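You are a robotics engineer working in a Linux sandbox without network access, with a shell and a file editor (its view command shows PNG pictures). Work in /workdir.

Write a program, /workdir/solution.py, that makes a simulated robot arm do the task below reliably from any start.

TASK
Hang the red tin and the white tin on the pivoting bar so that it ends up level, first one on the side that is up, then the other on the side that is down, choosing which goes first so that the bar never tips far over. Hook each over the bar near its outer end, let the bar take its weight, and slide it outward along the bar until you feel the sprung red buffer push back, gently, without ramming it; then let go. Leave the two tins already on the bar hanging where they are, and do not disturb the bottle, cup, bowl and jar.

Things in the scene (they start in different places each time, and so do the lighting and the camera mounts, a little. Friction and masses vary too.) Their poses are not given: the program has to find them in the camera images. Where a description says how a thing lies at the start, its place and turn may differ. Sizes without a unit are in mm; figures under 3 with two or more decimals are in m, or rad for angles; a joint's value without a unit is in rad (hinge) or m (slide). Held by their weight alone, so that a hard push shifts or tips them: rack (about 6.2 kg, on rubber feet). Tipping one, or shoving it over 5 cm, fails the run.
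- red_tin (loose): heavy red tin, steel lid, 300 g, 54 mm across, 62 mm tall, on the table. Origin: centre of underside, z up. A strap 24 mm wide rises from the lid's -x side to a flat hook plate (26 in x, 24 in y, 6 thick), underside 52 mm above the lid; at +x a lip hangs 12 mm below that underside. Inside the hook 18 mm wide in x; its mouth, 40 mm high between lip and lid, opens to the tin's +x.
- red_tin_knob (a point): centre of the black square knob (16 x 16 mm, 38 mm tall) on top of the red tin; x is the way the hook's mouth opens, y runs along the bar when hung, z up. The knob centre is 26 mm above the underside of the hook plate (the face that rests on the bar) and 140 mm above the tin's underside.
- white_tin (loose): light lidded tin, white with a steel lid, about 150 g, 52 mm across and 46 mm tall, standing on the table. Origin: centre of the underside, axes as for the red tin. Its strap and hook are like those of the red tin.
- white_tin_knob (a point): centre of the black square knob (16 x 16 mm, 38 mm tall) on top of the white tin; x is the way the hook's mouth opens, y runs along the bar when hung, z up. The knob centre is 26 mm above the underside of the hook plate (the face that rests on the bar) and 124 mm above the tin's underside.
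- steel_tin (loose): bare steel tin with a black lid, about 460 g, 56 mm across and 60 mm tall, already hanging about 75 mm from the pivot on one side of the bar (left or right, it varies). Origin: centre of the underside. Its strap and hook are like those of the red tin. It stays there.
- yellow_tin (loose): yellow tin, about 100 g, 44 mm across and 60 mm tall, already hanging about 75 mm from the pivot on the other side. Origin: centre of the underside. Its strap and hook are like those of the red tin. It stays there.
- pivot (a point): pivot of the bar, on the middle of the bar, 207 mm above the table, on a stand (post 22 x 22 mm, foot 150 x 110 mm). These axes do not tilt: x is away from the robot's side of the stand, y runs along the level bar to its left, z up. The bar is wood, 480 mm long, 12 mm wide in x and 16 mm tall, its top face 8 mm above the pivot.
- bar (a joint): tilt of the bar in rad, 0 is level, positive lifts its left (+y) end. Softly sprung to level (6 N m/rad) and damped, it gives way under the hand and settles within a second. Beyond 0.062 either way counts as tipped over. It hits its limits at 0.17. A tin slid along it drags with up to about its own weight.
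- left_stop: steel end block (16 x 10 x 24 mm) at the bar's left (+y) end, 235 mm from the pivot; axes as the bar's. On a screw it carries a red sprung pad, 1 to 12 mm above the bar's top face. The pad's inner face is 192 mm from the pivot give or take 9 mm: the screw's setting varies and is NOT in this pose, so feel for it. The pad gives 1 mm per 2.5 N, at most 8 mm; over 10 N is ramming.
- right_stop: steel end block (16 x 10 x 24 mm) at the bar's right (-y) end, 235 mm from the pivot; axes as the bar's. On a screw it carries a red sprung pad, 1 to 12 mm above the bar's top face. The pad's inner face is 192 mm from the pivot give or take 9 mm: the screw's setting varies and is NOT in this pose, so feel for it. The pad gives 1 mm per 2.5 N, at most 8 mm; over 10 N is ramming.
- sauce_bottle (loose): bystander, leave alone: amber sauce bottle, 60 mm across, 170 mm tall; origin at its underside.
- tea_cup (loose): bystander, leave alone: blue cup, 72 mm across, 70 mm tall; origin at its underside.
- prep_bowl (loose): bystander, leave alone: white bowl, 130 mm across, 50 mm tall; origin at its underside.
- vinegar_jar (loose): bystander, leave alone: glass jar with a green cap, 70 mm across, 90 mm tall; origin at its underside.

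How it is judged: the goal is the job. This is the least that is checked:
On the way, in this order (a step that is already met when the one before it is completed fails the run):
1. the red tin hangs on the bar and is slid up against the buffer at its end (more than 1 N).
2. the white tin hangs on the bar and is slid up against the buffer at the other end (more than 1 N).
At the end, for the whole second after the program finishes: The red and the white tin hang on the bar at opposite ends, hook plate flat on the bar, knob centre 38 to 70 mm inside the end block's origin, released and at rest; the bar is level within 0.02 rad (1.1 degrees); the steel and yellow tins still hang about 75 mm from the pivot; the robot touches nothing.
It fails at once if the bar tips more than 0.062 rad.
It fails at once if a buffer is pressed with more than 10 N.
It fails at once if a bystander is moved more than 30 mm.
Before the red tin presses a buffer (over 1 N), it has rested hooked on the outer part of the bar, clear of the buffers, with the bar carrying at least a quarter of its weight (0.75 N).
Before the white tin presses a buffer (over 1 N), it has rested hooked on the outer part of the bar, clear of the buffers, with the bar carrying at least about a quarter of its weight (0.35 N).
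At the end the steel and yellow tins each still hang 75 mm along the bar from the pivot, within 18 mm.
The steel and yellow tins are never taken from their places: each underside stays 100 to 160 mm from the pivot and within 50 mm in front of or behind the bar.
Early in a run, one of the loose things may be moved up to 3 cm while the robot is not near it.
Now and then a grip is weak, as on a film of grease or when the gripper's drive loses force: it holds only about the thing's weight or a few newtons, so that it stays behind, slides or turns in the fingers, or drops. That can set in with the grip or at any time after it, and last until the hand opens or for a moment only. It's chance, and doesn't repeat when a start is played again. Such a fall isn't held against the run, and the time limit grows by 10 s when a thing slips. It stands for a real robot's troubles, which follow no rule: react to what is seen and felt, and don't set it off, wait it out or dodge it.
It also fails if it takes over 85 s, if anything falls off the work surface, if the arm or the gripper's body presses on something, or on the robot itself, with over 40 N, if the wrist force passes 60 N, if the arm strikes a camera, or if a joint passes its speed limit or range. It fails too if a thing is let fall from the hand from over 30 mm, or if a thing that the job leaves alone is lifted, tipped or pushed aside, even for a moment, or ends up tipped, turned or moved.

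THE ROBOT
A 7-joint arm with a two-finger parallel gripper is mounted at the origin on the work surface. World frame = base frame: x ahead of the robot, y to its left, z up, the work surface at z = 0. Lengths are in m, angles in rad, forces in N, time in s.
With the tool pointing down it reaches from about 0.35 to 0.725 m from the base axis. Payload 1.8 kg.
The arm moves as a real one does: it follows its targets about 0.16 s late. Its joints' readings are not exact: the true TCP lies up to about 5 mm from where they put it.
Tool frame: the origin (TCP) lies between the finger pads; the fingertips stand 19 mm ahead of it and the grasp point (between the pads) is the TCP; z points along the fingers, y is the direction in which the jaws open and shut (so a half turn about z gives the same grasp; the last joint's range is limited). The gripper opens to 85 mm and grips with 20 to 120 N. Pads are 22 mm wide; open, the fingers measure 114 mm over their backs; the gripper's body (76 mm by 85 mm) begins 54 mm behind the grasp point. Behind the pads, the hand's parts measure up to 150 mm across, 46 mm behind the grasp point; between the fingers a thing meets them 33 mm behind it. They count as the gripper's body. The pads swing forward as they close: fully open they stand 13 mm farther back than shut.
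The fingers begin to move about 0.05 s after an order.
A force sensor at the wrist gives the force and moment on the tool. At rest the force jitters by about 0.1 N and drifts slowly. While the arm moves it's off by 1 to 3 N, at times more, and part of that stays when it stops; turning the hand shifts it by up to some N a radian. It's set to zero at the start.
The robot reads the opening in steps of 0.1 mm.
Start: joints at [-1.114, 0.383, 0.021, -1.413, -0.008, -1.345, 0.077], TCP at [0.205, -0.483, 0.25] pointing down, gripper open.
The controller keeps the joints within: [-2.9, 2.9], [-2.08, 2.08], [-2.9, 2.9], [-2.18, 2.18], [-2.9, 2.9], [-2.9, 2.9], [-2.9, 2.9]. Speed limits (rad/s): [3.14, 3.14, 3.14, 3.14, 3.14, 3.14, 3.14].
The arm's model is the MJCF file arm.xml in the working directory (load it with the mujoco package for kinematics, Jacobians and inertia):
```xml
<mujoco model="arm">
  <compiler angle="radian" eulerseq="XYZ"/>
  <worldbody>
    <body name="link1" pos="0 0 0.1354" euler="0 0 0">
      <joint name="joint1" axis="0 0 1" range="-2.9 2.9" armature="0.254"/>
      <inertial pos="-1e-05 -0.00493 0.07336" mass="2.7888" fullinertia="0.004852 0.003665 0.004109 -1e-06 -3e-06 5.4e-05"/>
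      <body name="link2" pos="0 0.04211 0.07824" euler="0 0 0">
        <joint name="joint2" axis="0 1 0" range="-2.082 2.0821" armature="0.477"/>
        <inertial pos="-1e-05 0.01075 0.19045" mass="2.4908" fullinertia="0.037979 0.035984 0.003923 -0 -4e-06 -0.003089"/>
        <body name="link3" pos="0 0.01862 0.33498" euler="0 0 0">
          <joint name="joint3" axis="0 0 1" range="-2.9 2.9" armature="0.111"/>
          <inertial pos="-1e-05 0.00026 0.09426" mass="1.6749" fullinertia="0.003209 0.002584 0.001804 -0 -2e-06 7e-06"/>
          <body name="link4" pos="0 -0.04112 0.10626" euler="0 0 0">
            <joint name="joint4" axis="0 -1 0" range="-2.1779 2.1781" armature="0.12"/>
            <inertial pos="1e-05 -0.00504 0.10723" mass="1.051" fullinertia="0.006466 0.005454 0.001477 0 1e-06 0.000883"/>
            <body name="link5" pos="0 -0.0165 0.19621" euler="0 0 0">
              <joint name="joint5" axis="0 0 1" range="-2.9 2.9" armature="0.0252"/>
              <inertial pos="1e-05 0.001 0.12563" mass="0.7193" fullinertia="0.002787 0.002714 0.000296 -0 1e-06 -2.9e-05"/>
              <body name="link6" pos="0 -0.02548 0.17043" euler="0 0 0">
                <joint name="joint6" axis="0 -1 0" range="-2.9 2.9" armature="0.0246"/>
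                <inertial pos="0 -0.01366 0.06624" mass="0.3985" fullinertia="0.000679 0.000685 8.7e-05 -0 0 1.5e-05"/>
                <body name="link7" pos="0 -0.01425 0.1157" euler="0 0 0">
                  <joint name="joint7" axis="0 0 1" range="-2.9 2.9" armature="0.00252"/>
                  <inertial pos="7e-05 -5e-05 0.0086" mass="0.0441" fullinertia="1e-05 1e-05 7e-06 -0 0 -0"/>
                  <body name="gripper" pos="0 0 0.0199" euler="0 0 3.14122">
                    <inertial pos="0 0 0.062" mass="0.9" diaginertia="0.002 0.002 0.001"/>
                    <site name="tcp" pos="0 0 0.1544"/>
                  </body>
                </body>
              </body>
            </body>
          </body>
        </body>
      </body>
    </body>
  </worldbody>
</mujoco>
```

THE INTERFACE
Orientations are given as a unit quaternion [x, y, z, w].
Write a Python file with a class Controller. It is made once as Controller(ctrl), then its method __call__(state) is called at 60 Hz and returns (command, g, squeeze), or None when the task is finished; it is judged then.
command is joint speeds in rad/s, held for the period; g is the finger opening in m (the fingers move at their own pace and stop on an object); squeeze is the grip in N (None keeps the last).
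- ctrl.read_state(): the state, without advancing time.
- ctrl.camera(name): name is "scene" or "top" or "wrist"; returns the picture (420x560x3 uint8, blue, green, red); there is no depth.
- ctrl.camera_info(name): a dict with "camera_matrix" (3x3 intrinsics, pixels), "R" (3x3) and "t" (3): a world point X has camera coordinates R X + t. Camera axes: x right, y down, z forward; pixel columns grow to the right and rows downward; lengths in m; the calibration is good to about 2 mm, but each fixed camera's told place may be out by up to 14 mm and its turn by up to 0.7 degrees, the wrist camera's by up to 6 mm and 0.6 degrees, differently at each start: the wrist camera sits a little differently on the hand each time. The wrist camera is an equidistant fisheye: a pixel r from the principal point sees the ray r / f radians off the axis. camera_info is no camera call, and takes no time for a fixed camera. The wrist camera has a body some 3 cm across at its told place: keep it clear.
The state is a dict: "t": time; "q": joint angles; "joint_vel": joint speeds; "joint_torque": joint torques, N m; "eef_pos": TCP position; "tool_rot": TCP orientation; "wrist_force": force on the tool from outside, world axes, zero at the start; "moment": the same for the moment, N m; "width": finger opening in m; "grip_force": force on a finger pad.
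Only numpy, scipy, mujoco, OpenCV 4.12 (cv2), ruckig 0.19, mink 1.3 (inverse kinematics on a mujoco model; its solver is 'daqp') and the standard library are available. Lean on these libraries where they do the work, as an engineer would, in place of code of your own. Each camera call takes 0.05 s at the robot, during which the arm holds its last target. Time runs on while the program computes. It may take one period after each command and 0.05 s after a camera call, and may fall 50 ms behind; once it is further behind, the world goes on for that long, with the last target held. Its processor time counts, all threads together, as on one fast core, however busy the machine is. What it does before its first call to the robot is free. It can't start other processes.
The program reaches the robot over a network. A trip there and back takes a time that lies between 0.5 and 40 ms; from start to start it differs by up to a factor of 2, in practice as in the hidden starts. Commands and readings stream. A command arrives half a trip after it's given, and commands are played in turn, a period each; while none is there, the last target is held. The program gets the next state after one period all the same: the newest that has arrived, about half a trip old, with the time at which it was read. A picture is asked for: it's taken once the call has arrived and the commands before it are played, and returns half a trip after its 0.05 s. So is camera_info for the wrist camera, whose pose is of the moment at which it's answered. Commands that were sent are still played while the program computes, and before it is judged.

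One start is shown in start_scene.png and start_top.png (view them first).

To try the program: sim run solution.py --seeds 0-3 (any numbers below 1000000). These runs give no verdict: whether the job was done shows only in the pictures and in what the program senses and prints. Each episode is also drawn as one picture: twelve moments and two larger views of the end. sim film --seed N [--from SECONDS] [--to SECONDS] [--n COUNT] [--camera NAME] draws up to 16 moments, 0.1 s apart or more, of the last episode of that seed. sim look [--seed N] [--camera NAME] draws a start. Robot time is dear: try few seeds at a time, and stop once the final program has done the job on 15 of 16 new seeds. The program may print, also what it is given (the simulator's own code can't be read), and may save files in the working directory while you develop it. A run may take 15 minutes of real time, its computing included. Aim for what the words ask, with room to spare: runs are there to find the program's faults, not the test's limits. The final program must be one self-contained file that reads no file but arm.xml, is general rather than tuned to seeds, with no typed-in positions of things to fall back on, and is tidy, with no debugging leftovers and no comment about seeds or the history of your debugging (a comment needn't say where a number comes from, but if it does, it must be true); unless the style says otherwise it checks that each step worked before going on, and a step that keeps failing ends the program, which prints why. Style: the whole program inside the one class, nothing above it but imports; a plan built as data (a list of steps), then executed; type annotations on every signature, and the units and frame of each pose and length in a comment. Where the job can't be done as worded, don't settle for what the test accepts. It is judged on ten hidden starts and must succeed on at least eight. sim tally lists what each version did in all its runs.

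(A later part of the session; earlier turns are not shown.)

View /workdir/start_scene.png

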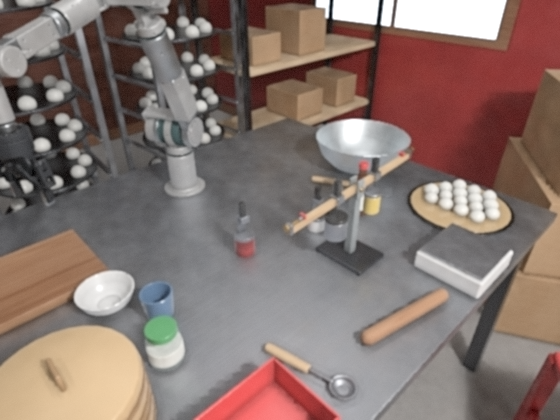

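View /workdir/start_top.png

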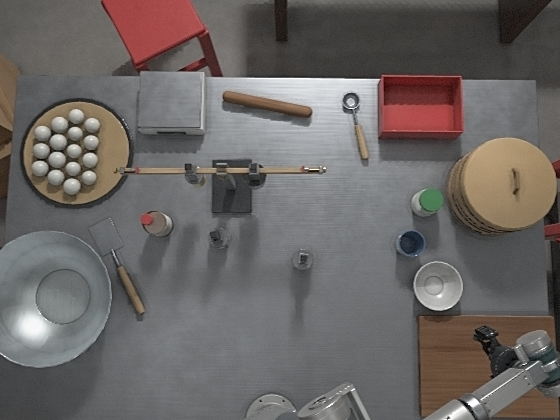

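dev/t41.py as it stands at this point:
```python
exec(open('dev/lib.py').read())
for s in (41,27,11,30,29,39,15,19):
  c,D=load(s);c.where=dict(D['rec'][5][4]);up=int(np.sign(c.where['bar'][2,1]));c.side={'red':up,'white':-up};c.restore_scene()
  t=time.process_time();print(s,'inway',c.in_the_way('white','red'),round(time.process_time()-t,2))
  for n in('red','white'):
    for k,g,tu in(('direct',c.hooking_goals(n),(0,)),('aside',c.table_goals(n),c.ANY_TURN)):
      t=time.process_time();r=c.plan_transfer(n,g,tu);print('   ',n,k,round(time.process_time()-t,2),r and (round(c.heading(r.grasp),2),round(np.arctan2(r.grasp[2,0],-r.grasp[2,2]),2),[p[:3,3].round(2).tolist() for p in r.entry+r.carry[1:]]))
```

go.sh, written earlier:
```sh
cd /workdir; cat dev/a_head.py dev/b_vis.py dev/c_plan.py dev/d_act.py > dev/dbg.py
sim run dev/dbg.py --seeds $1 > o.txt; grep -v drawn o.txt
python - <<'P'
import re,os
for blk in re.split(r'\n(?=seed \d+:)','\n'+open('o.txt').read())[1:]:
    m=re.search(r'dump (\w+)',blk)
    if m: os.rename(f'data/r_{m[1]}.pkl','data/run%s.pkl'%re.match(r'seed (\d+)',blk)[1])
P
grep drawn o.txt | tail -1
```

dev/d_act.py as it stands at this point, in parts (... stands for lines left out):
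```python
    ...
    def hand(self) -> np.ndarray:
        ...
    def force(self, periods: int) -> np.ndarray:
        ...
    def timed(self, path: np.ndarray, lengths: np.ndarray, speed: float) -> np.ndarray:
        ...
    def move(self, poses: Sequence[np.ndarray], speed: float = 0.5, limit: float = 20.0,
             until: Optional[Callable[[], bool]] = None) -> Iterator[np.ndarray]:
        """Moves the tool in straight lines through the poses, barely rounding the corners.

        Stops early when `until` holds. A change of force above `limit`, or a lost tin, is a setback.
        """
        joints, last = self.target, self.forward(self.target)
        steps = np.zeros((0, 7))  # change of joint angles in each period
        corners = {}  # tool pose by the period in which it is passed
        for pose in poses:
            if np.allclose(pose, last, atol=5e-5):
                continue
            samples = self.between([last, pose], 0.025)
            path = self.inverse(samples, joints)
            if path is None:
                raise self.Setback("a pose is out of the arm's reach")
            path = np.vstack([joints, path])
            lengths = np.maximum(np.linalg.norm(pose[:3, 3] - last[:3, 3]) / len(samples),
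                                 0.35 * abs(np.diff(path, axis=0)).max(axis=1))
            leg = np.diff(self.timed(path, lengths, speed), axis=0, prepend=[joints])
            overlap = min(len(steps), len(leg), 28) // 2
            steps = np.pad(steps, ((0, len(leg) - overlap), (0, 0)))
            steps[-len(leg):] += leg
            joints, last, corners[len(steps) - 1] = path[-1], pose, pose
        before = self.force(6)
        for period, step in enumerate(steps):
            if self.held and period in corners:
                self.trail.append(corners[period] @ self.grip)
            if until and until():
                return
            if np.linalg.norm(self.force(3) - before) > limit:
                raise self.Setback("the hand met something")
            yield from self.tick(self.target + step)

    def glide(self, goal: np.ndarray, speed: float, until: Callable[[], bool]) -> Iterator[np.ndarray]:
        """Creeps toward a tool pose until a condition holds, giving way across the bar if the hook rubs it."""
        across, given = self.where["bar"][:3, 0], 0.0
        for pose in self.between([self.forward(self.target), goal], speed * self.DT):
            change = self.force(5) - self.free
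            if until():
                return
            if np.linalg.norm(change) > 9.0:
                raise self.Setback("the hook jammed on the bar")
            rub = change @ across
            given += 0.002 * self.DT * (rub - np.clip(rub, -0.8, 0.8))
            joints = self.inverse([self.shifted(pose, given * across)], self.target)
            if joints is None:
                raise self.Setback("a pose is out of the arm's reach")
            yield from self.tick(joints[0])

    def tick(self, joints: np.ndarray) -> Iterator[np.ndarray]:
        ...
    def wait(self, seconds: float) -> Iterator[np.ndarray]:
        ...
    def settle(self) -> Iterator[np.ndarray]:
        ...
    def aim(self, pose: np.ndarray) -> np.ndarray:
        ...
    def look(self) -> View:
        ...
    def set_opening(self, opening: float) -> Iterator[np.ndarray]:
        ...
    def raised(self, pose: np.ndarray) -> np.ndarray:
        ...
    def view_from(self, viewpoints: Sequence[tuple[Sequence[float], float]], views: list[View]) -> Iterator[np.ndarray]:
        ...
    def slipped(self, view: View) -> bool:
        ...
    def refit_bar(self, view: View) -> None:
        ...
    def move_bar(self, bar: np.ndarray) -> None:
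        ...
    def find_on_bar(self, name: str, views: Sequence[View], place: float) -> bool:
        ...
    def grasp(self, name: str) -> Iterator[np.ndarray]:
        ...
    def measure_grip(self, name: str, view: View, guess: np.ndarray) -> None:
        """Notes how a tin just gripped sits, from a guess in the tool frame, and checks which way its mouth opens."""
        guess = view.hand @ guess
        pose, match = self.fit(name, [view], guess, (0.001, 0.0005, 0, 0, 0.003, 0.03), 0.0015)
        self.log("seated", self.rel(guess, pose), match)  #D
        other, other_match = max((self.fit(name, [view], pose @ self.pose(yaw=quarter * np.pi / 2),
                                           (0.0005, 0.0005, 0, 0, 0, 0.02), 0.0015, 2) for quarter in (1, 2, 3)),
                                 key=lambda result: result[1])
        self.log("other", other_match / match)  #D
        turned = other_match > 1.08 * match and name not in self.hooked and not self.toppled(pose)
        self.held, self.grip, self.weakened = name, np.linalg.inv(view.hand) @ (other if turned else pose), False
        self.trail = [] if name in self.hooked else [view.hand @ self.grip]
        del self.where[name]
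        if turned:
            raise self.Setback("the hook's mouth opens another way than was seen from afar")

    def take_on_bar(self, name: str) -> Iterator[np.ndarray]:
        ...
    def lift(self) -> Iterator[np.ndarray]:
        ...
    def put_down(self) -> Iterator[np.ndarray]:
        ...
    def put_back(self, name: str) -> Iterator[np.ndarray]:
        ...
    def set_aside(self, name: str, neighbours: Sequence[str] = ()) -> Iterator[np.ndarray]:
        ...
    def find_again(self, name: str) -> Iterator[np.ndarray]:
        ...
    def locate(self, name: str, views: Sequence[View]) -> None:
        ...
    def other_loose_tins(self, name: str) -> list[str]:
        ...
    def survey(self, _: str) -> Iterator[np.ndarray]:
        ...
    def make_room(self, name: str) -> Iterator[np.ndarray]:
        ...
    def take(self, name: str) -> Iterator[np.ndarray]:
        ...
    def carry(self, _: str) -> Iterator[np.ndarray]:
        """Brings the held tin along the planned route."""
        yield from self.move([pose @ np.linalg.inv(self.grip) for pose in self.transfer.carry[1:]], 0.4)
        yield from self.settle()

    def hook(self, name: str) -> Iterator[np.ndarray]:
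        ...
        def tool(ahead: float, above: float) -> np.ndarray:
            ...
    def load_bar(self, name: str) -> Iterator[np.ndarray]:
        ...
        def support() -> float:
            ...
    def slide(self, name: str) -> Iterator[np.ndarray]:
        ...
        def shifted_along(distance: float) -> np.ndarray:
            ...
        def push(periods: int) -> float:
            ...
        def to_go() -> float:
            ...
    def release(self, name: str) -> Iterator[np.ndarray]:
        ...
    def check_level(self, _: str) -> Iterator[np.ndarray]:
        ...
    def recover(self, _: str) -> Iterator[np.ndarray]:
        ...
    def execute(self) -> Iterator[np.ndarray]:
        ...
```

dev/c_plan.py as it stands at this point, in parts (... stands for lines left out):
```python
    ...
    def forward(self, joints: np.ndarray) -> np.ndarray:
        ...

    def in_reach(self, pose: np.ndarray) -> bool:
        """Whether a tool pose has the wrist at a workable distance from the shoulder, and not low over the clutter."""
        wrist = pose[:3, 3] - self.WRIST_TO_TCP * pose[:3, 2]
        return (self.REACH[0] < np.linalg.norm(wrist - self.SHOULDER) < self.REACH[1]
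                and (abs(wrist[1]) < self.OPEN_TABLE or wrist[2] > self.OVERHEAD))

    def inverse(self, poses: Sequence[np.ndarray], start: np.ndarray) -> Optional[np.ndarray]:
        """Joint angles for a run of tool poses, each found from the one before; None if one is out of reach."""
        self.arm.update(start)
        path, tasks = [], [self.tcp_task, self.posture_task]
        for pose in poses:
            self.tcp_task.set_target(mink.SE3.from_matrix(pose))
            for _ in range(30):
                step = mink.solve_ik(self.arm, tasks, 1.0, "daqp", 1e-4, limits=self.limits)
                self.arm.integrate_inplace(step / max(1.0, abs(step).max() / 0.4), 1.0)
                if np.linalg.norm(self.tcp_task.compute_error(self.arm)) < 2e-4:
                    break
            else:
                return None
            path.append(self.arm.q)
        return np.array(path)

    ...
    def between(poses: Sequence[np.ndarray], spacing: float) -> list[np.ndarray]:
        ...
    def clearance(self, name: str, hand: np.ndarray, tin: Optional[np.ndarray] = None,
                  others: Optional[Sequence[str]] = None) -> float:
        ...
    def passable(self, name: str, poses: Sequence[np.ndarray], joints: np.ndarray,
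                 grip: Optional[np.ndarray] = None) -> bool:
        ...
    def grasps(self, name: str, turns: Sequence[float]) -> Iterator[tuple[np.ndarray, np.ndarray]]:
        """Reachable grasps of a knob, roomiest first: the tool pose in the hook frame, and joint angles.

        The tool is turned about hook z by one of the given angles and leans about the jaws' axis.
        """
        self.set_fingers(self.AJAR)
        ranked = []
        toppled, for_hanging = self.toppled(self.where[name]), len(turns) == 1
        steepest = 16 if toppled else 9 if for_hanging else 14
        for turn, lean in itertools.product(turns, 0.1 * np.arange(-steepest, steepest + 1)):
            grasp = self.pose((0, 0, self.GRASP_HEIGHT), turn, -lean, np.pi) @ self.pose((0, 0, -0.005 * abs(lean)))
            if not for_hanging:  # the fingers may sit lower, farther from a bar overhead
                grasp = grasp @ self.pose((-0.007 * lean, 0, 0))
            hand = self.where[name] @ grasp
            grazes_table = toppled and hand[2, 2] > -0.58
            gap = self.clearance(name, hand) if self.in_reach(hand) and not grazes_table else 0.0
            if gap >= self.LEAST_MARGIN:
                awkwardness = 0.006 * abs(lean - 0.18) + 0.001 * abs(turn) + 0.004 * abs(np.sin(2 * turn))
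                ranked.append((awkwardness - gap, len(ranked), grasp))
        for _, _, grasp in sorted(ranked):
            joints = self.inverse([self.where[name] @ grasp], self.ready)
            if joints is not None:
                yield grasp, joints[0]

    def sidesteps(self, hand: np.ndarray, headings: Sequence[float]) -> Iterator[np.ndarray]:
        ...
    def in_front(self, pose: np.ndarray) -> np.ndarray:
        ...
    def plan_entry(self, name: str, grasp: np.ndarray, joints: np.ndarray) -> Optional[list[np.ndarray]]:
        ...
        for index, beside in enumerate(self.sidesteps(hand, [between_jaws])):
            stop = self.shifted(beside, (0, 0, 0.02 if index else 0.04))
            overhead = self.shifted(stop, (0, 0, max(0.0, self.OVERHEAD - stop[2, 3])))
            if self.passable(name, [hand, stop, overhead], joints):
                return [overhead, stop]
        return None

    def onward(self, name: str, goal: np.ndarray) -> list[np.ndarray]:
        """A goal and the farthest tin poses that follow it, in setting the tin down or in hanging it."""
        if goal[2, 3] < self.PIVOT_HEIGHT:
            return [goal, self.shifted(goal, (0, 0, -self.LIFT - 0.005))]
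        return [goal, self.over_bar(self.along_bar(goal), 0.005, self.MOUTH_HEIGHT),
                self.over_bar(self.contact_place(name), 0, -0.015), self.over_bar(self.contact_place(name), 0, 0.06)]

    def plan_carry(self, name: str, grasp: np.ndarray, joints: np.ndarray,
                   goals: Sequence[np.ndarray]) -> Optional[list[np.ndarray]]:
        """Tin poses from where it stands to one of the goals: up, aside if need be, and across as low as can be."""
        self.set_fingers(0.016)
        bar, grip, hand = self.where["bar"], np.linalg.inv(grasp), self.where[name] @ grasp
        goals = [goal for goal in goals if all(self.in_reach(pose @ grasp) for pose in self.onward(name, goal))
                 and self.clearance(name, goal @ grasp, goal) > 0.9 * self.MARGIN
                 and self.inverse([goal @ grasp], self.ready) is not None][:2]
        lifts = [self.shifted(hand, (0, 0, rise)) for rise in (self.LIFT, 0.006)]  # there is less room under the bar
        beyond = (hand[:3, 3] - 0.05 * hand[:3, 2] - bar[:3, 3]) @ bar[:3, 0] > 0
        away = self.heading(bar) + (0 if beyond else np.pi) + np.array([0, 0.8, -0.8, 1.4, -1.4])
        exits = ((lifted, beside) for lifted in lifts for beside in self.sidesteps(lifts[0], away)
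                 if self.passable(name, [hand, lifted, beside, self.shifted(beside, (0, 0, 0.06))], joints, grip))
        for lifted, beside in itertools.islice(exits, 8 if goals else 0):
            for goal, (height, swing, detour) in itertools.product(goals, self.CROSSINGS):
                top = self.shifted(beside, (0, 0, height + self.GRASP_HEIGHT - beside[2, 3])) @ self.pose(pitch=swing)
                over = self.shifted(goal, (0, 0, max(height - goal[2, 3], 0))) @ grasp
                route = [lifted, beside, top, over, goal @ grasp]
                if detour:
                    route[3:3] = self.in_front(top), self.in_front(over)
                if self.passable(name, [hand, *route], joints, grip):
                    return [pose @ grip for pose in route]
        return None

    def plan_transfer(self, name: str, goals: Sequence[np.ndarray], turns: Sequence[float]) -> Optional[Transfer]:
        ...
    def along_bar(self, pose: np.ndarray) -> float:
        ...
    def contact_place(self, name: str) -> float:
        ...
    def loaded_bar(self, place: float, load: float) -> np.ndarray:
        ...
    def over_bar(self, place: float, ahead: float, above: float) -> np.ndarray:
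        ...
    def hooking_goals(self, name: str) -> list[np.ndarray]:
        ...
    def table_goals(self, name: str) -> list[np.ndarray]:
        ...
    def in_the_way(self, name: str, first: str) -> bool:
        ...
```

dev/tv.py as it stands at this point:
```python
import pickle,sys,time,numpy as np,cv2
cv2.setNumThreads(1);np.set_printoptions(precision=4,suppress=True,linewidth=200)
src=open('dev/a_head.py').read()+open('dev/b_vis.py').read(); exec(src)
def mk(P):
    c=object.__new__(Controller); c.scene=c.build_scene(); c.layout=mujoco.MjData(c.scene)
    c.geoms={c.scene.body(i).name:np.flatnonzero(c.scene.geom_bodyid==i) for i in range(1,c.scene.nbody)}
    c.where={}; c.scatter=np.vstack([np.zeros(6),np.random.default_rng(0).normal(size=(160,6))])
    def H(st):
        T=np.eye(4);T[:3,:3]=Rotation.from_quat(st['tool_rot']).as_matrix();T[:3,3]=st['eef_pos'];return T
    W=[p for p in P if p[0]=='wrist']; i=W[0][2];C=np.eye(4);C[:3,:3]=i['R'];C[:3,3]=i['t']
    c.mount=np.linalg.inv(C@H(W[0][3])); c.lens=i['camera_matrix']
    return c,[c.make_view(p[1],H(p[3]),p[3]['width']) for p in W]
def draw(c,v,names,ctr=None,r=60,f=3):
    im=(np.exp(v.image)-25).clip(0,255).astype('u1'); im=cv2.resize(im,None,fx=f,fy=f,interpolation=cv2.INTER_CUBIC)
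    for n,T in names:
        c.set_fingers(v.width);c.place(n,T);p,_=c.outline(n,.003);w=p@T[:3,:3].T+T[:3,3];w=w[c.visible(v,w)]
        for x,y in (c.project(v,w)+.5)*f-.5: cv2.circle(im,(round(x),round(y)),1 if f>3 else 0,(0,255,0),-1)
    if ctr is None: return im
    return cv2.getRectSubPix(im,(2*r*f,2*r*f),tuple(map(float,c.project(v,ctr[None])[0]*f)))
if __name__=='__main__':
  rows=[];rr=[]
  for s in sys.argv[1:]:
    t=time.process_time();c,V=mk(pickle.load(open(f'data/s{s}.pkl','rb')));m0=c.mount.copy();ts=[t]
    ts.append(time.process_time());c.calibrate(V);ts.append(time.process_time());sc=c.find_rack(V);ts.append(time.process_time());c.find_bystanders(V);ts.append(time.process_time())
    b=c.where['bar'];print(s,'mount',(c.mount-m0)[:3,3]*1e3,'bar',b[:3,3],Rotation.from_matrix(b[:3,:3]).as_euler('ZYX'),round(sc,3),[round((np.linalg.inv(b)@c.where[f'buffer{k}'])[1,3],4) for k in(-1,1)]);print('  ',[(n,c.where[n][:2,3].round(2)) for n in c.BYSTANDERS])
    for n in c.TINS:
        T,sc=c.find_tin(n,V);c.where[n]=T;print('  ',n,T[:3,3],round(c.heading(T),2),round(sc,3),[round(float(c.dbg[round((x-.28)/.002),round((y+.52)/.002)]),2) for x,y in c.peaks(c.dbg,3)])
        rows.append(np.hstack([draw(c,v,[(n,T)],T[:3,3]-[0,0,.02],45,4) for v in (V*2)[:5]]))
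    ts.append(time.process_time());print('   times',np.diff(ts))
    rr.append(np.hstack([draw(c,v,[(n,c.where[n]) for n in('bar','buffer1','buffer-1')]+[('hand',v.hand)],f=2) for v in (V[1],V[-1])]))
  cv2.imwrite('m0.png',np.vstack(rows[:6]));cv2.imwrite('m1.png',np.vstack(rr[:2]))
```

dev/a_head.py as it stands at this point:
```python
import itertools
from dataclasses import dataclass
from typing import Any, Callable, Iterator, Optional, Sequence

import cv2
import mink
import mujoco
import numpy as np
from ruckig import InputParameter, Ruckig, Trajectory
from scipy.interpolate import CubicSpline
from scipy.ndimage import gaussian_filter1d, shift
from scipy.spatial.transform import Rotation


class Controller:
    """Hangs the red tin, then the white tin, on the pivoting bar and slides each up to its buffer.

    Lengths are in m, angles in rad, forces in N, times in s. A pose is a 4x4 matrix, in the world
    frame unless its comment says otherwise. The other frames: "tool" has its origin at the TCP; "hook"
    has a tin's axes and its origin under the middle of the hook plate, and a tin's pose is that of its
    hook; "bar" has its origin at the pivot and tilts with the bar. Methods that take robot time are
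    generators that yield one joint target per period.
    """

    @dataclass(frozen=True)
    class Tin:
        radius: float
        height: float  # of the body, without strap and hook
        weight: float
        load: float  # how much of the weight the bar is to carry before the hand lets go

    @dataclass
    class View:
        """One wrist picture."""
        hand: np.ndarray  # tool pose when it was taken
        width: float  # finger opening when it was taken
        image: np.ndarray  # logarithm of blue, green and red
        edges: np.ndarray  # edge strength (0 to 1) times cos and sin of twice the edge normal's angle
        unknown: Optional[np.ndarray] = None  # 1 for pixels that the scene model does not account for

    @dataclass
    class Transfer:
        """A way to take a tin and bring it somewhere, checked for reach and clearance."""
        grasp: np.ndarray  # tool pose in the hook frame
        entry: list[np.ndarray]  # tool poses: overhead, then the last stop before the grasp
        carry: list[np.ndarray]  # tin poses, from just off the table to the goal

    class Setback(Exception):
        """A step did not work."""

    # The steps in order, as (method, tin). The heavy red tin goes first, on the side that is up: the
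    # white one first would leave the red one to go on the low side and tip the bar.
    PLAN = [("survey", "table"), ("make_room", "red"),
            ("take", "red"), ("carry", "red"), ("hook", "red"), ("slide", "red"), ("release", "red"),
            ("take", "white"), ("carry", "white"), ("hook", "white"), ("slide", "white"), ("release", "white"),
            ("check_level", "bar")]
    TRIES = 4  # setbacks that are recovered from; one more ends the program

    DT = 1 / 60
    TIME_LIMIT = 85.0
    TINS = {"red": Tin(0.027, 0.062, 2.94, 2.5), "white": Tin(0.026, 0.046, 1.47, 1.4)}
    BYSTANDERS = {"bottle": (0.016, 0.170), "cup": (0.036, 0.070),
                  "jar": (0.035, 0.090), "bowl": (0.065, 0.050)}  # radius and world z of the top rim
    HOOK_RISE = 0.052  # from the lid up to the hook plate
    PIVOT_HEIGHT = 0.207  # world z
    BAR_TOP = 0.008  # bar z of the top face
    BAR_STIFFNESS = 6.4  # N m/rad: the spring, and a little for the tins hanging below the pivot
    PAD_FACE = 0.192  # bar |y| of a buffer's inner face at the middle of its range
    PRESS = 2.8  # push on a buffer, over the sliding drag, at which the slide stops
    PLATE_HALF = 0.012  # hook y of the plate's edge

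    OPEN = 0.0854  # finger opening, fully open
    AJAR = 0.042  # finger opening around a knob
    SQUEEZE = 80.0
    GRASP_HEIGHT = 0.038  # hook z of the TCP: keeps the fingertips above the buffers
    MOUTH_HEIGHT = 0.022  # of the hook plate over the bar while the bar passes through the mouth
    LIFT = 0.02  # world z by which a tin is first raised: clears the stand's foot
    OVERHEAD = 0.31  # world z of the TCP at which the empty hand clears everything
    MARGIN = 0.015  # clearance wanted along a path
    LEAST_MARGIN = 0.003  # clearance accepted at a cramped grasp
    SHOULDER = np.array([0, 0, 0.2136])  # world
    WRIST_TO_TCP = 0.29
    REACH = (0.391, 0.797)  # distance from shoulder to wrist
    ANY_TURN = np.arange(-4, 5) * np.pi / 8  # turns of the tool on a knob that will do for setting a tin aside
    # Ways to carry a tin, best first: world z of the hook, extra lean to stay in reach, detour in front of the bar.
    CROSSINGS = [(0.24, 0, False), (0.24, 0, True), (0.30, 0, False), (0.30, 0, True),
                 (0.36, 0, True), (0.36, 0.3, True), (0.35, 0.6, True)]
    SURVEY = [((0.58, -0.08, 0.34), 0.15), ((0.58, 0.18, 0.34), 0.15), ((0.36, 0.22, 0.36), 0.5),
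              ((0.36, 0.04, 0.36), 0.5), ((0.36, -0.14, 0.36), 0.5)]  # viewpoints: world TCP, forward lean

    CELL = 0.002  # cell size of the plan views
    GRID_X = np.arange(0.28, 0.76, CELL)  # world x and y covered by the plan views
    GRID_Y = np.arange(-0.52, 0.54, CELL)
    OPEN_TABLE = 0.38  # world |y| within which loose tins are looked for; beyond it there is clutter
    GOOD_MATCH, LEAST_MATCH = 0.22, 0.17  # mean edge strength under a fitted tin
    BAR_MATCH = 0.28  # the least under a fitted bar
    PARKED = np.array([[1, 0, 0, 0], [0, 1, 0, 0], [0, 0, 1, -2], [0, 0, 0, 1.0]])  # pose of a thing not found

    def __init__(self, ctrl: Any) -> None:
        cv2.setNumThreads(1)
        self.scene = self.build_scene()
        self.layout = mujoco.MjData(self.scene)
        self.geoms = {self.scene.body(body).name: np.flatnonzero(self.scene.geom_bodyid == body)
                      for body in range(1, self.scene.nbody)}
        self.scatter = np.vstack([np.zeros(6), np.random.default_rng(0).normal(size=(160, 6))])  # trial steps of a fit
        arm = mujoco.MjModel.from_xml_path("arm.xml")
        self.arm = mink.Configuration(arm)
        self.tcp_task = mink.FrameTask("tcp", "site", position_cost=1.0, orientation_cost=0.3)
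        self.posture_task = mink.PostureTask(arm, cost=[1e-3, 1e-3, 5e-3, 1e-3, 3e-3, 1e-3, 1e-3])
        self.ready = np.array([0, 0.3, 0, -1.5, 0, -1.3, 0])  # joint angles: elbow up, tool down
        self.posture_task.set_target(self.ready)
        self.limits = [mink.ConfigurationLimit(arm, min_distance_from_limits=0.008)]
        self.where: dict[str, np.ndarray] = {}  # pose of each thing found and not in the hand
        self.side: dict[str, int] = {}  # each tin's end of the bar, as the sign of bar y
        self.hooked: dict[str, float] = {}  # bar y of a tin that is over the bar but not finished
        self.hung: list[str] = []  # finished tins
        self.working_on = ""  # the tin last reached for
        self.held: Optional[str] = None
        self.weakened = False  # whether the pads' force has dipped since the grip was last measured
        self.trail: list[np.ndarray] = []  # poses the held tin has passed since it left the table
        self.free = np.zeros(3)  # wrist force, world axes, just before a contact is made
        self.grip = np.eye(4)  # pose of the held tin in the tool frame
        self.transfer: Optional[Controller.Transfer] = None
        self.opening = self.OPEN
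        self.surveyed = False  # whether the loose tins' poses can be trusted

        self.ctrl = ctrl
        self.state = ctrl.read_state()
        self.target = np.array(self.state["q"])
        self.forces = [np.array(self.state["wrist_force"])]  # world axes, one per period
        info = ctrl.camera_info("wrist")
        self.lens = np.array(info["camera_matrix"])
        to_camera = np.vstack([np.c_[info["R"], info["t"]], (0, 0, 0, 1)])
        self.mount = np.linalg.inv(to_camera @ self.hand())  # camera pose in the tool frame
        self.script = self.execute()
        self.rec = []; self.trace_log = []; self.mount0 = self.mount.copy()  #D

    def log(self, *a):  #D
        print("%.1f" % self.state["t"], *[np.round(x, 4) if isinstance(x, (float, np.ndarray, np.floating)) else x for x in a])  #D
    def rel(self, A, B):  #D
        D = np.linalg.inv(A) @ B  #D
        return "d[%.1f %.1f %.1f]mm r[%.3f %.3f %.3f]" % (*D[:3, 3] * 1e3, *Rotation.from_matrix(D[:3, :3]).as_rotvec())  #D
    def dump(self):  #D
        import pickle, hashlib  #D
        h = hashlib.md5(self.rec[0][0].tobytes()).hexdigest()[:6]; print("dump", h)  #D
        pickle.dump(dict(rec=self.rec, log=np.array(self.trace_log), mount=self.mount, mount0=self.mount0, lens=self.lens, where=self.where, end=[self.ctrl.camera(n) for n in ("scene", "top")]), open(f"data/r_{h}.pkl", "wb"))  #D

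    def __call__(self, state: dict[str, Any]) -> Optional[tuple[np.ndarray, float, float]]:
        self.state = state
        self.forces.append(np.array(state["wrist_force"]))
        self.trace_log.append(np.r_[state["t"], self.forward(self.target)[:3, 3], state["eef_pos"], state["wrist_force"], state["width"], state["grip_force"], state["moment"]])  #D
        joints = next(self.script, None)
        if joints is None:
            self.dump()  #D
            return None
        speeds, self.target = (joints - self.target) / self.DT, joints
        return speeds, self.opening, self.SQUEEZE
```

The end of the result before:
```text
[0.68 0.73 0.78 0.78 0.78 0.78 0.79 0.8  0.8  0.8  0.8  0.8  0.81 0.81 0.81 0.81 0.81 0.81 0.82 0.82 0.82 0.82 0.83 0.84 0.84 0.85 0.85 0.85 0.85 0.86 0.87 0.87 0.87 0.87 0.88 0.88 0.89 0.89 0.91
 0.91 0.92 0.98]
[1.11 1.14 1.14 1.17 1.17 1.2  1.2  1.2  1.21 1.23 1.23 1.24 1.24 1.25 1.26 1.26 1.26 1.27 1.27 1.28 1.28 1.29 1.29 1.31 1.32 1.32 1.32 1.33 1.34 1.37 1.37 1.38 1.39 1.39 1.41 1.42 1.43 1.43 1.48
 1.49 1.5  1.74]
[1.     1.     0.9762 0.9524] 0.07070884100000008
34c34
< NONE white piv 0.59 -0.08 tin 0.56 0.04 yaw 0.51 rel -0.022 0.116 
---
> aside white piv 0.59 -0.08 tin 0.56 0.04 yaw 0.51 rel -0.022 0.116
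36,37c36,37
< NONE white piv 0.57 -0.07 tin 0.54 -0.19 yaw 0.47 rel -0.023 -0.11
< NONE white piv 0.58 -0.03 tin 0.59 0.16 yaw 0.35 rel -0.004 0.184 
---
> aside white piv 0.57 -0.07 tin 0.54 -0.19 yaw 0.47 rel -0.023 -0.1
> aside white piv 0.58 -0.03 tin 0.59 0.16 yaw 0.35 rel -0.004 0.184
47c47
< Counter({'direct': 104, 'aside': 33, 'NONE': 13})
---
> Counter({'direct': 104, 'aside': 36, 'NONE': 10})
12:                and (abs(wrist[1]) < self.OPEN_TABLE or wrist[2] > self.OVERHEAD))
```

```bash
cd /workdir; bash dev/go.sh 206 | grep -vE " (buffer|eased|bar d|engaged|loaded) ?" | cut -c1-200; cat dev/[a-d]_*.py dev/inject.py > dev/i2.py; echo '_wrap("carry","white",100,"drop")' >> dev/i2.py; sim run dev/i2.py --seeds 105 | grep -vE " (buffer|eased|bar d|engaged|loaded|at grasp) ?" | cut -c1-200 | sed -n '1,3p;/INJECT/,$p'
```

```text
seed 206: ran (79.32 s, 1.37 s of it while the program computed)
  peaks (forces smoothed over 0.04 s; joint_speed as a share of its limit): {'wrist_N': 7.12, 'joint_speed': 0.59}
  printed:
    7.9 mount [-0.7556  0.9625 -2.5292] bar [0.5819 0.1102 0.208 ] -0.0381 0.0407 0.4799 [-0.192, 0.184]
    7.9 red found [ 0.5582 -0.0868  0.1135] 0.5174 0.3212 5
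    7.9 votes [79. 18. 22. 79.] 0.5174
    7.9 rel [-0.0162 -0.1978]
    7.9 white found [0.4567 0.2009 0.0977] 0.4489 0.2404 5
    7.9 votes [74. 31. 14. 47.] 0.4489
    7.9 rel [-0.1286  0.0858]
    7.9 aside red [ 0.44  -0.05   0.135]
    7.9 plan red lean 1.3 turn 0.3927 [[0.504, -0.157, 0.31], [0.504, -0.157, 0.166], [0.508, -0.085, 0.135], [0.508, -0.085, 0.247], [0.44, -0.05, 0.24], [0.44, -0.05, 0.135]]
    11.0 look d[-2.6 -0.3 0.0]mm r[0.000 0.000 0.097] 0.1457 0.115
    12.2 look d[-3.5 0.5 0.0]mm r[0.000 0.000 0.017] 0.2944 0.115
    12.2 knob d[-1.0 -0.8 0.0]mm r[0.000 0.000 0.086] 0.4168
    13.9 at grasp d[-0.9 -0.6 -0.2]mm r[-0.000 -0.002 -0.000] [2.0567 0.7431 0.2377]
    14.2 closed 0.0165 77.9371 [2.6168 0.3816 0.4292]
    14.2 seated d[0.3 -0.9 0.0]mm r[0.000 -0.005 0.084] 0.1516
    14.2 other 1.1794
    14.2 s, take red: the hook's mouth opens another way than was seen from afar.
    22.5 red found [ 0.5585 -0.0862  0.1153] 0.5131 0.34 3
    22.5 votes [57. 24. 18. 42.] 0.5131
    22.5 rel [-0.0159 -0.1972]
    22.5 aside red [ 0.44  -0.05   0.135]
    22.5 plan red lean 1.3 turn 0.3927 [[0.504, -0.156, 0.31], [0.504, -0.156, 0.166], [0.509, -0.084, 0.135], [0.509, -0.084, 0.247], [0.44, -0.05, 0.24], [0.44, -0.05, 0.135]]
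    24.9 look d[-2.3 -1.3 0.0]mm r[0.000 0.000 0.141] 0.1049 0.115
    26.1 look d[-2.0 -0.3 0.0]mm r[0.000 0.000 0.016] 0.294 0.115
    26.1 knob d[-0.9 -0.5 0.0]mm r[0.000 0.000 0.019] 0.4192
    28.1 at grasp d[-0.8 -1.0 0.5]mm r[0.000 -0.001 -0.000] [2.1755 0.3132 0.5129]
    28.4 closed 0.0165 77.9265 [ 2.1434 -0.0244  0.7969]
    28.4 seated d[0.5 -0.6 -0.0]mm r[0.000 -0.003 0.093] 0.2066
    28.4 other 0.9743
    29.2 lifted [-0.138   0.1518 -2.5181]
    35.1 stands [ 0.44  -0.05   0.115] 1.1619 0.0
    39.6 red found [ 0.4422 -0.049   0.1152] -0.5901 0.2561 2
    39.6 votes [ 8. 32. 21.  9.] 0.9807
    39.6 rel [-0.1335 -0.1644]
    39.6 plan red lean 0.2 turn -0.0 [[0.442, -0.049, 0.31], [0.442, -0.049, 0.194], [0.442, -0.049, 0.135], [0.442, -0.049, 0.299], [0.538, 0.265, 0.3], [0.538, 0.265, 0.244]]
    40.9 look d[0.0 -0.5 0.0]mm r[0.000 0.000 0.034] 0.321 0.115
    42.1 look d[1.1 0.3 0.0]mm r[0.000 0.000 0.011] 0.2983 0.115
    42.1 knob d[0.7 0.3 0.0]mm r[0.000 0.000 -0.022] 0.329
    42.9 at grasp d[-0.0 -0.3 0.1]mm r[-0.001 -0.000 -0.001] [ 1.2914 -0.8602  0.0926]
    43.2 closed 0.0143 79.4583 [ 0.8401 -0.872   3.0281]
    43.3 seated d[-0.1 -0.7 -0.0]mm r[-0.000 0.007 0.015] 0.3284
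    43.3 other 0.8999
    44.2 lifted [-0.0477  0.1072 -2.908 ]
    44.2 grip d[-1.0 0.3 -3.1]mm r[-0.000 -0.004 0.000] 0.3033 0.3181 78.4565 0.0143
    48.0 grip d[-0.6 -0.1 -1.4]mm r[0.000 -0.000 0.000] 0.4963 0.4956 78.4872 0.0143
    49.4 grip d[-0.3 0.1 -2.1]mm r[0.000 -0.005 -0.000] 0.3767 0.3838 78.4726 0.0143
    55.0 pressed 3.2702 drag 0.3371 past 0.0007 [-1.5627 -3.656   2.5151]
    57.8 plan white lean 0.2 turn -0.0 [[0.456, 0.201, 0.31], [0.456, 0.201, 0.178], [0.457, 0.201, 0.119], [0.457, 0.201, 0.239], [0.526, -0.048, 0.244], [0.526, -0.048, 0.244]]
    59.4 look d[4.2 2.1 0.0]mm r[0.000 0.000 -0.005] 0.2296 0.099
    60.6 look d[-1.0 -0.8 0.0]mm r[0.000 0.000 -0.114] 0.209 0.099
    60.6 knob d[0.1 -0.9 0.0]mm r[0.000 0.000 -0.013] 0.2806
    61.5 at grasp d[-0.1 0.1 0.1]mm r[0.000 0.001 -0.000] [ 0.879  -0.9518  0.0839]
    61.8 closed 0.0144 78.856 [ 0.4051 -1.2645  2.308 ]
    61.9 seated d[-1.4 0.0 -0.0]mm r[-0.000 -0.004 0.002] 0.2755
    61.9 other 0.836
    62.7 lifted [ 0.194   0.1533 -1.1686]
    62.8 grip d[-0.1 0.9 -3.8]mm r[-0.000 -0.005 0.000] 0.2809 0.3085 78.5697 0.0144
    65.7 grip d[-0.6 -0.5 -4.8]mm r[-0.000 -0.012 -0.000] 0.4914 0.4756 78.5329 0.0144
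    66.8 grip d[0.0 -0.1 -2.4]mm r[0.000 -0.007 -0.000] 0.3991 0.4113 78.5328 0.0144
    72.6 pressed 3.3016 drag 0.5761 past 0.002 [0.2504 3.9234 1.2755]
    dump 9152b7
1 run
seed 206 drawn, picture: /workdir/pics/film_55_206.png
seed 105: ran (58.24 s, 2.25 s of it while the program computed)
  peaks (forces smoothed over 0.04 s; joint_speed as a share of its limit): {'wrist_N': 5.04, 'joint_speed': 0.55}
  printed:
    INJECT carry white drop 33.7833
    34.3 s, carry white: the tin slipped out of the fingers.
    34.3 s, the white tin was not put back: the tin slipped out of the fingers.
    39.5 white found [ 0.6259 -0.2688  0.0981] -0.5526 0.137 3
    39.5 white toppled [ 0.6963 -0.2427  0.0275] 0.5744 roll 0.1689 0.3019
    39.5 rel [ 0.0575 -0.2807]
    39.5 aside white None
    39.5 s, take white: there is no room, within reach, to grasp and move the white tin.
    45.2 white found [ 0.6085 -0.2742  0.0979] 0.4318 0.1071 3
    45.2 white toppled [ 0.6956 -0.2423  0.0274] 0.5845 roll 0.1722 0.2958
    45.2 rel [ 0.0569 -0.2803]
    45.2 aside white None
    45.2 s, take white: there is no room, within reach, to grasp and move the white tin.
    50.9 white found [ 0.6093 -0.2749  0.0968] 0.4369 0.112 3
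    50.9 white toppled [ 0.6958 -0.2423  0.0274] 0.5761 roll 0.193 0.2942
    50.9 rel [ 0.0571 -0.2803]
    50.9 aside white None
    50.9 s, take white: there is no room, within reach, to grasp and move the white tin.
    56.5 white found [ 0.6084 -0.2737  0.0972] 0.424 0.1091 3
    56.5 white toppled [ 0.6957 -0.2424  0.0273] 0.5782 roll 0.2308 0.292
    56.5 rel [ 0.0569 -0.2804]
    56.5 aside white None
    56.5 s, take white: there is no room, within reach, to grasp and move the white tin.
    Giving up: too many setbacks.
    dump 8a7f31
seed 105 drawn, picture: /workdir/pics/film_56_105.png
1 run
```

```bash
cd /workdir; python - <<'P'
exec(open('dev/ed.py').read())
edit('dev/d_act.py',[('''        other, other_match = max((self.fit(name, [view], pose @ self.pose(yaw=quarter * np.pi / 2),
                                           (0.0005, 0.0005, 0, 0, 0, 0.02), 0.0015, 2) for quarter in (1, 2, 3)),
                                 key=lambda result: result[1])
        self.log("other", other_match / match)  #D
        turned = other_match > 1.08 * match and name not in self.hooked and not self.toppled(pose)
''','''        other, other_match = max((self.fit(name, [view], pose @ self.pose(yaw=quarter * np.pi / 2),
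                                           (0.0005, 0.0005, 0, 0, 0, 0.02), 0.0015, 2) for quarter in (1, 2, 3)),
                                 key=lambda result: result[1])
        self.log("other", other_match / match)  #D
        bound_for_bar = bool(self.transfer.carry) and self.transfer.carry[-1][2, 3] > self.PIVOT_HEIGHT
        turned = bound_for_bar and other_match > 1.08 * match
''')])
edit('dev/c_plan.py',[('''                ranked.append((awkwardness - gap, len(ranked), grasp))
        for _, _, grasp in sorted(ranked):''','''                ranked.append((abs(lean) > 0.95, awkwardness - gap, len(ranked), grasp))  # side-on is the last resort
        for *_, grasp in sorted(ranked):''')])
P
python dev/tp.py near 150 | tail -1; bash dev/go.sh 206 | grep -vE " (buffer|eased|bar d|engaged|loaded) ?" | cut -c1-200
```

```text
Counter({'direct': 104, 'aside': 33, 'NONE': 13})
seed 206: stopped at 85.00 s: out of time (85.0 s, 1.96 s of it while the program computed)
  peaks (forces smoothed over 0.04 s; joint_speed as a share of its limit): {'wrist_N': 9.64, 'joint_speed': 0.57}
  printed:
    7.9 mount [-0.7556  0.9625 -2.5292] bar [0.5819 0.1102 0.208 ] -0.0381 0.0407 0.4799 [-0.192, 0.184]
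    7.9 red found [ 0.5582 -0.0868  0.1135] 0.5174 0.3212 5
    7.9 votes [79. 18. 22. 79.] 0.5174
    7.9 rel [-0.0162 -0.1978]
    7.9 white found [0.4567 0.2009 0.0977] 0.4489 0.2404 5
    7.9 votes [74. 31. 14. 47.] 0.4489
    7.9 rel [-0.1286  0.0858]
    7.9 aside red [ 0.44  -0.05   0.135]
    7.9 plan red lean 0.5 turn -0.7854 [[0.53, -0.079, 0.31], [0.53, -0.079, 0.173], [0.508, -0.085, 0.135], [0.508, -0.085, 0.239], [0.44, -0.05, 0.24], [0.44, -0.05, 0.135]]
    10.6 look d[-2.6 -0.2 0.0]mm r[0.000 0.000 0.003] 0.322 0.115
    11.9 look d[0.9 1.1 0.0]mm r[0.000 0.000 0.028] 0.2941 0.115
    11.9 knob d[-0.9 0.4 0.0]mm r[0.000 0.000 -0.029] 0.3089
    12.7 at grasp d[-0.5 1.4 0.2]mm r[-0.001 0.001 0.001] [ 0.7364 -0.6555  0.1583]
    13.0 closed 0.0184 78.107 [ 0.6826 -0.7871  0.4803]
    13.1 seated d[-0.1 -0.5 -0.0]mm r[-0.000 -0.000 -0.021] 0.2902
    13.1 other 0.9678
    13.9 lifted [ 0.1649 -0.0134 -3.1325]
    13.9 grip d[-0.9 -0.5 0.4]mm r[-0.000 0.036 0.000] 0.2935 0.3258 78.217 0.0184
    17.4 s, take red: a pose is out of the arm's reach.
    28.1 red found [ 0.5613 -0.0877  0.1134] 0.4909 0.343 3
    28.1 votes [65. 32.  5. 32.] 0.4909
    28.1 rel [-0.0131 -0.1985]
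    28.1 aside red [ 0.44  -0.05   0.135]
    28.1 plan red lean 1.3 turn 0.3927 [[0.505, -0.156, 0.31], [0.505, -0.156, 0.166], [0.511, -0.086, 0.135], [0.511, -0.086, 0.247], [0.44, -0.05, 0.24], [0.44, -0.05, 0.135]]
    30.3 look d[-1.5 0.3 0.0]mm r[0.000 0.000 0.025] 0.1237 0.115
    31.6 look d[-2.5 0.3 0.0]mm r[0.000 0.000 0.053] 0.3084 0.115
    31.6 knob d[-0.5 0.1 0.0]mm r[0.000 0.000 0.059] 0.4282
    33.2 at grasp d[-0.7 -0.0 -0.6]mm r[-0.002 -0.001 0.001] [2.1582 0.343  0.3909]
    33.5 closed 0.0164 77.9257 [1.8184 0.5198 0.7148]
    33.6 seated d[0.9 -0.2 -0.0]mm r[0.000 -0.003 0.102] 0.1878
    33.6 other 0.8334
    34.4 lifted [-0.0752 -0.0965 -2.5577]
    34.4 s, take red: a pose is out of the arm's reach.
    43.1 red found [ 0.5636 -0.0853  0.1149] 0.522 0.3268 3
    43.1 votes [67. 38. 12. 31.] 0.522
    43.1 rel [-0.0108 -0.196 ]
    43.1 aside red [ 0.44  -0.1    0.135]
    43.1 plan red lean 0.6 turn -0.3927 [[0.534, -0.089, 0.31], [0.534, -0.089, 0.173], [0.51, -0.026, 0.135], [0.51, -0.026, 0.24], [0.44, -0.1, 0.24], [0.44, -0.1, 0.135]]
    44.9 look d[-1.7 -0.5 0.0]mm r[0.000 0.000 -0.019] 0.2497 0.115
    46.3 look d[1.3 0.4 0.0]mm r[0.000 0.000 0.030] 0.3016 0.115
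    46.3 knob d[0.2 0.3 0.0]mm r[0.000 0.000 -0.023] 0.3452
    47.2 at grasp d[-0.3 -0.6 0.1]mm r[0.000 0.000 -0.002] [ 1.5797 -0.661   0.5411]
    47.5 closed 0.0166 78.0524 [ 1.2291 -0.7277  1.5386]
    47.5 seated d[-0.6 -0.3 -0.0]mm r[-0.000 -0.006 -0.089] 0.2284
    47.5 other 1.2043
    48.4 lifted [-0.1471 -0.4052 -3.1853]
    48.4 grip d[0.1 0.0 0.5]mm r[-0.000 -0.007 -0.000] 0.2459 0.2481 78.0785 0.0166
    55.5 stands [ 0.4425 -0.1017  0.115 ] 1.2315 0.248
    55.5 plan red lean 0.2 turn -0.0 [[0.442, -0.102, 0.31], [0.442, -0.102, 0.194], [0.442, -0.102, 0.135], [0.442, -0.102, 0.299], [0.538, 0.265, 0.3], [0.538, 0.265, 0.244]]
    56.8 look d[2.1 1.1 0.0]mm r[0.000 0.000 -0.002] 0.299 0.115
    58.0 look d[0.3 0.4 0.0]mm r[0.000 0.000 -0.004] 0.2911 0.115
    58.0 knob d[0.2 -0.1 0.0]mm r[0.000 0.000 -0.005] 0.3291
    58.8 at grasp d[-0.3 -0.2 -0.0]mm r[-0.001 -0.000 -0.000] [ 1.3579 -0.5414  0.2914]
    59.1 closed 0.0144 79.0842 [ 0.9607 -0.6201  2.7929]
    59.2 seated d[0.0 -1.0 -0.0]mm r[-0.000 0.006 0.020] 0.3333
    59.2 other 0.8119
    59.6 lifted [ 0.1151 -0.1096 -0.7551]
    59.6 grip d[-0.1 -0.2 -2.1]mm r[-0.000 0.000 0.000] 0.3169 0.3165 6.9683 0.0158
    59.6 s, take red: the grip is weak.
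    61.8 plan red lean 0.2 turn -0.0 [[0.442, -0.099, 0.31], [0.442, -0.099, 0.194], [0.442, -0.099, 0.135], [0.442, -0.099, 0.299], [0.538, 0.265, 0.3], [0.538, 0.265, 0.244]]
    62.4 look d[0.1 -0.8 0.0]mm r[0.000 0.000 -0.041] 0.3046 0.115
    63.5 look d[-0.0 -0.0 0.0]mm r[0.000 0.000 -0.004] 0.303 0.115
    63.5 knob d[0.1 0.4 0.0]mm r[0.000 0.000 0.007] 0.3404
    64.3 at grasp d[-0.6 -0.1 -0.1]mm r[-0.001 -0.001 -0.000] [ 1.3779 -0.5659  0.0052]
    64.7 closed 0.0143 79.165 [ 0.6962 -0.2632  2.0288]
    64.7 seated d[0.4 -0.8 -0.0]mm r[0.000 0.006 -0.020] 0.3306
    64.7 other 0.8711
    65.5 lifted [ 0.1255 -0.1074 -2.7387]
    65.6 grip d[-0.5 0.2 -1.1]mm r[-0.000 -0.002 -0.000] 0.3354 0.3399 78.2294 0.0143
    69.9 grip d[-1.4 -0.0 -2.6]mm r[0.000 0.004 0.000] 0.4768 0.4946 78.2548 0.0143
    71.3 grip d[-0.8 0.0 -1.3]mm r[0.000 -0.002 0.000] 0.3929 0.3987 78.2128 0.0143
    77.8 pressed 3.2205 drag 0.5538 past 0.0005 [-0.9807 -3.8427  2.448 ]
    80.4 plan white lean 0.2 turn -0.0 [[0.456, 0.201, 0.31], [0.456, 0.201, 0.178], [0.457, 0.201, 0.119], [0.457, 0.201, 0.239], [0.526, -0.048, 0.244], [0.526, -0.048, 0.244]]
    82.1 look d[3.9 2.1 0.0]mm r[0.000 0.000 -0.007] 0.2281 0.099
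    83.3 look d[-0.7 -1.0 0.0]mm r[0.000 0.000 -0.130] 0.2164 0.099
    83.3 knob d[0.1 -0.8 0.0]mm r[0.000 0.000 0.023] 0.2788
    84.2 at grasp d[-0.0 -0.4 0.1]mm r[0.000 0.001 -0.001] [ 0.8583 -0.6864 -0.0522]
    84.5 closed 0.0144 79.247 [ 0.5672 -0.5697  2.4852]
    84.5 seated d[-1.1 0.7 0.0]mm r[0.000 -0.000 0.012] 0.2681
    84.5 other 0.881
1 run
seed 206 drawn, picture: /workdir/pics/film_57_206.png
```

```bash
cd /workdir; python - <<'P'
exec(open('dev/ed.py').read())
edit('dev/a_head.py',[("        self.limits = [mink.ConfigurationLimit(arm, min_distance_from_limits=0.008)]\n",
"""        self.motion_limits = [mink.ConfigurationLimit(arm, min_distance_from_limits=0.005)]
        self.planning_limits = [mink.ConfigurationLimit(arm, min_distance_from_limits=0.03)]  # room for corrections
""")])
edit('dev/c_plan.py',[
("    def inverse(self, poses: Sequence[np.ndarray], start: np.ndarray) -> Optional[np.ndarray]:","    def inverse(self, poses: Sequence[np.ndarray], start: np.ndarray, planning: bool = True) -> Optional[np.ndarray]:"),
("        path, tasks = [], [self.tcp_task, self.posture_task]\n","        path, tasks = [], [self.tcp_task, self.posture_task]\n        limits = self.planning_limits if planning else self.motion_limits\n"),
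("limits=self.limits","limits=limits"),
('''        goals = [goal for goal in goals if all(self.in_reach(pose @ grasp) for pose in self.onward(name, goal))
                 and self.clearance(name, goal @ grasp, goal) > 0.9 * self.MARGIN
                 and self.inverse([goal @ grasp], self.ready) is not None][:2]
''','''        goals = list(itertools.islice((goal for goal in goals if self.attainable(name, grasp, goal)), 2))
'''),
('''    def onward(self, name: str, goal: np.ndarray) -> list[np.ndarray]:
        """A goal and the farthest tin poses that follow it, in setting the tin down or in hanging it."""
        if goal[2, 3] < self.PIVOT_HEIGHT:
            return [goal, self.shifted(goal, (0, 0, -self.LIFT - 0.005))]
        return [goal, self.over_bar(self.along_bar(goal), 0.005, self.MOUTH_HEIGHT),
                self.over_bar(self.contact_place(name), 0, -0.015), self.over_bar(self.contact_place(name), 0, 0.06)]
''','''    def attainable(self, name: str, grasp: np.ndarray, goal: np.ndarray) -> bool:
        """Whether a tin in a grasp has room at a goal, and the arm can go on from there to set it down or hang it."""
        if goal[2, 3] < self.PIVOT_HEIGHT:
            onward = [self.shifted(goal, (0, 0, -self.LIFT - 0.005))]
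        else:
            onward = [self.over_bar(self.along_bar(goal), 0.005, self.MOUTH_HEIGHT),
                      *(self.over_bar(self.contact_place(name), 0, above) for above in (-0.015, 0.06))]
        hands = [pose @ grasp for pose in (goal, *onward)]
        return (all(map(self.in_reach, hands)) and self.clearance(name, hands[0], goal) > 0.9 * self.MARGIN
                and self.inverse(hands, self.ready) is not None)
''')])
edit('dev/d_act.py',[
("self.inverse(samples, joints)","self.inverse(samples, joints, planning=False)"),
("given * across)], self.target)","given * across)], self.target, planning=False)"),
("[pose @ np.linalg.inv(self.grip) for pose in self.transfer.carry[1:]]","[pose @ self.transfer.grasp for pose in self.transfer.carry[1:]]"),
])
P
python dev/tp.py near 150 | tail -1;  python dev/tp.py all 200 | cut -c1-120 | grep -E "NONE|Counter|t [1-9]"; python dev/t41.py 2>&1 | tail -12 | cut -c1-160; sed -n '/def passable/,/def grasps/p' dev/c_plan.py
```

```text
Counter({'direct': 104, 'aside': 33, 'NONE': 13})
NONE red piv 0.50 -0.04 tin 0.46 0.14 yaw -0.57 rel -0.012 0.187 t 0.12 
NONE red piv 0.64 0.08 tin 0.60 -0.04 yaw -0.25 rel -0.030 -0.122 t 0.06 
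NONE red piv 0.51 0.08 tin 0.51 0.25 yaw -0.24 rel -0.007 0.170 t 0.08 
NONE white piv 0.50 -0.07 tin 0.49 0.05 yaw 0.08 rel -0.013 0.117 t 0.06 
Counter({'direct': 181, 'aside': 15, 'NONE': 4})
    white direct 0.02 (-0.0, np.float64(0.2), [[0.42, 0.15, 0.31], [0.42, 0.15, 0.18], [0.42, 0.15, 0.12], [0.42, 0.15, 0.24], [0.54, 0.29, 0.24], [0.54, 0.29, 
    white aside 0.04 (-0.0, np.float64(0.2), [[0.42, 0.15, 0.31], [0.42, 0.15, 0.18], [0.42, 0.15, 0.12], [0.42, 0.15, 0.24], [0.44, 0.15, 0.24], [0.44, 0.15, 0
15 inway False 0.01
    red direct 0.01 (-0.0, np.float64(0.2), [[0.44, -0.08, 0.31], [0.44, -0.08, 0.19], [0.41, -0.08, 0.13], [0.41, -0.08, 0.24], [0.46, -0.07, 0.24], [0.46, -0.
    red aside 0.04 (-0.0, np.float64(0.2), [[0.44, -0.08, 0.31], [0.44, -0.08, 0.19], [0.41, -0.08, 0.13], [0.41, -0.08, 0.24], [0.39, 0.0, 0.24], [0.39, 0.0, 0
    white direct 0.0 None
    white aside 0.05 (1.57, np.float64(0.6), [[0.44, -0.18, 0.31], [0.44, -0.18, 0.15], [0.42, -0.16, 0.12], [0.42, -0.16, 0.3], [0.39, 0.05, 0.3], [0.39, 0.05,
19 inway False 0.01
    red direct 0.01 (0.0, np.float64(0.3), [[0.47, -0.08, 0.31], [0.47, -0.08, 0.19], [0.47, -0.08, 0.14], [0.47, -0.08, 0.24], [0.46, -0.07, 0.25], [0.46, -0.0
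    red aside 0.05 (0.0, np.float64(0.3), [[0.46, -0.08, 0.31], [0.46, -0.08, 0.19], [0.47, -0.08, 0.14], [0.47, -0.08, 0.24], [0.39, -0.05, 0.24], [0.39, -0.05
    white direct 0.01 (-0.0, np.float64(0.2), [[0.38, 0.24, 0.31], [0.38, 0.24, 0.18], [0.38, 0.24, 0.12], [0.38, 0.24, 0.24], [0.5, 0.25, 0.24], [0.5, 0.25, 0.
    white aside 0.03 (-0.0, np.float64(0.2), [[0.38, 0.24, 0.31], [0.38, 0.24, 0.18], [0.38, 0.24, 0.12], [0.38, 0.24, 0.24], [0.39, 0.2, 0.24], [0.39, 0.2, 0.1
    def passable(self, name: str, poses: Sequence[np.ndarray], joints: np.ndarray,
                 grip: Optional[np.ndarray] = None) -> bool:
        """Whether the tool can pass through the poses from the given joint angles, with a tin in a grip or empty.

        The gap asked for starts at what there is at the first pose and widens with distance from it.
        """
        if not all(map(self.in_reach, poses)):
            return False
        samples = self.between(poses, 0.012)
        gaps = (self.clearance(name, pose, None if grip is None else pose @ grip) for pose in [poses[0], *samples])
        first = next(gaps)
        for pose, gap in zip(samples, gaps):
            wanted = 0.7 * first + 0.08 * np.linalg.norm(pose[:3, 3] - poses[0][:3, 3])
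            if gap < np.clip(wanted, self.LEAST_MARGIN, 0.9 * self.MARGIN):
                return False
        if not all(map(self.in_reach, samples)):
            return False
        path = self.inverse(samples[::-2][::-1], joints)
        return path is not None and abs(np.diff(path, axis=0, prepend=[joints])).max() < 0.5

    def grasps(self, name: str, turns: Sequence[float]) -> Iterator[tuple[np.ndarray, np.ndarray]]:
```

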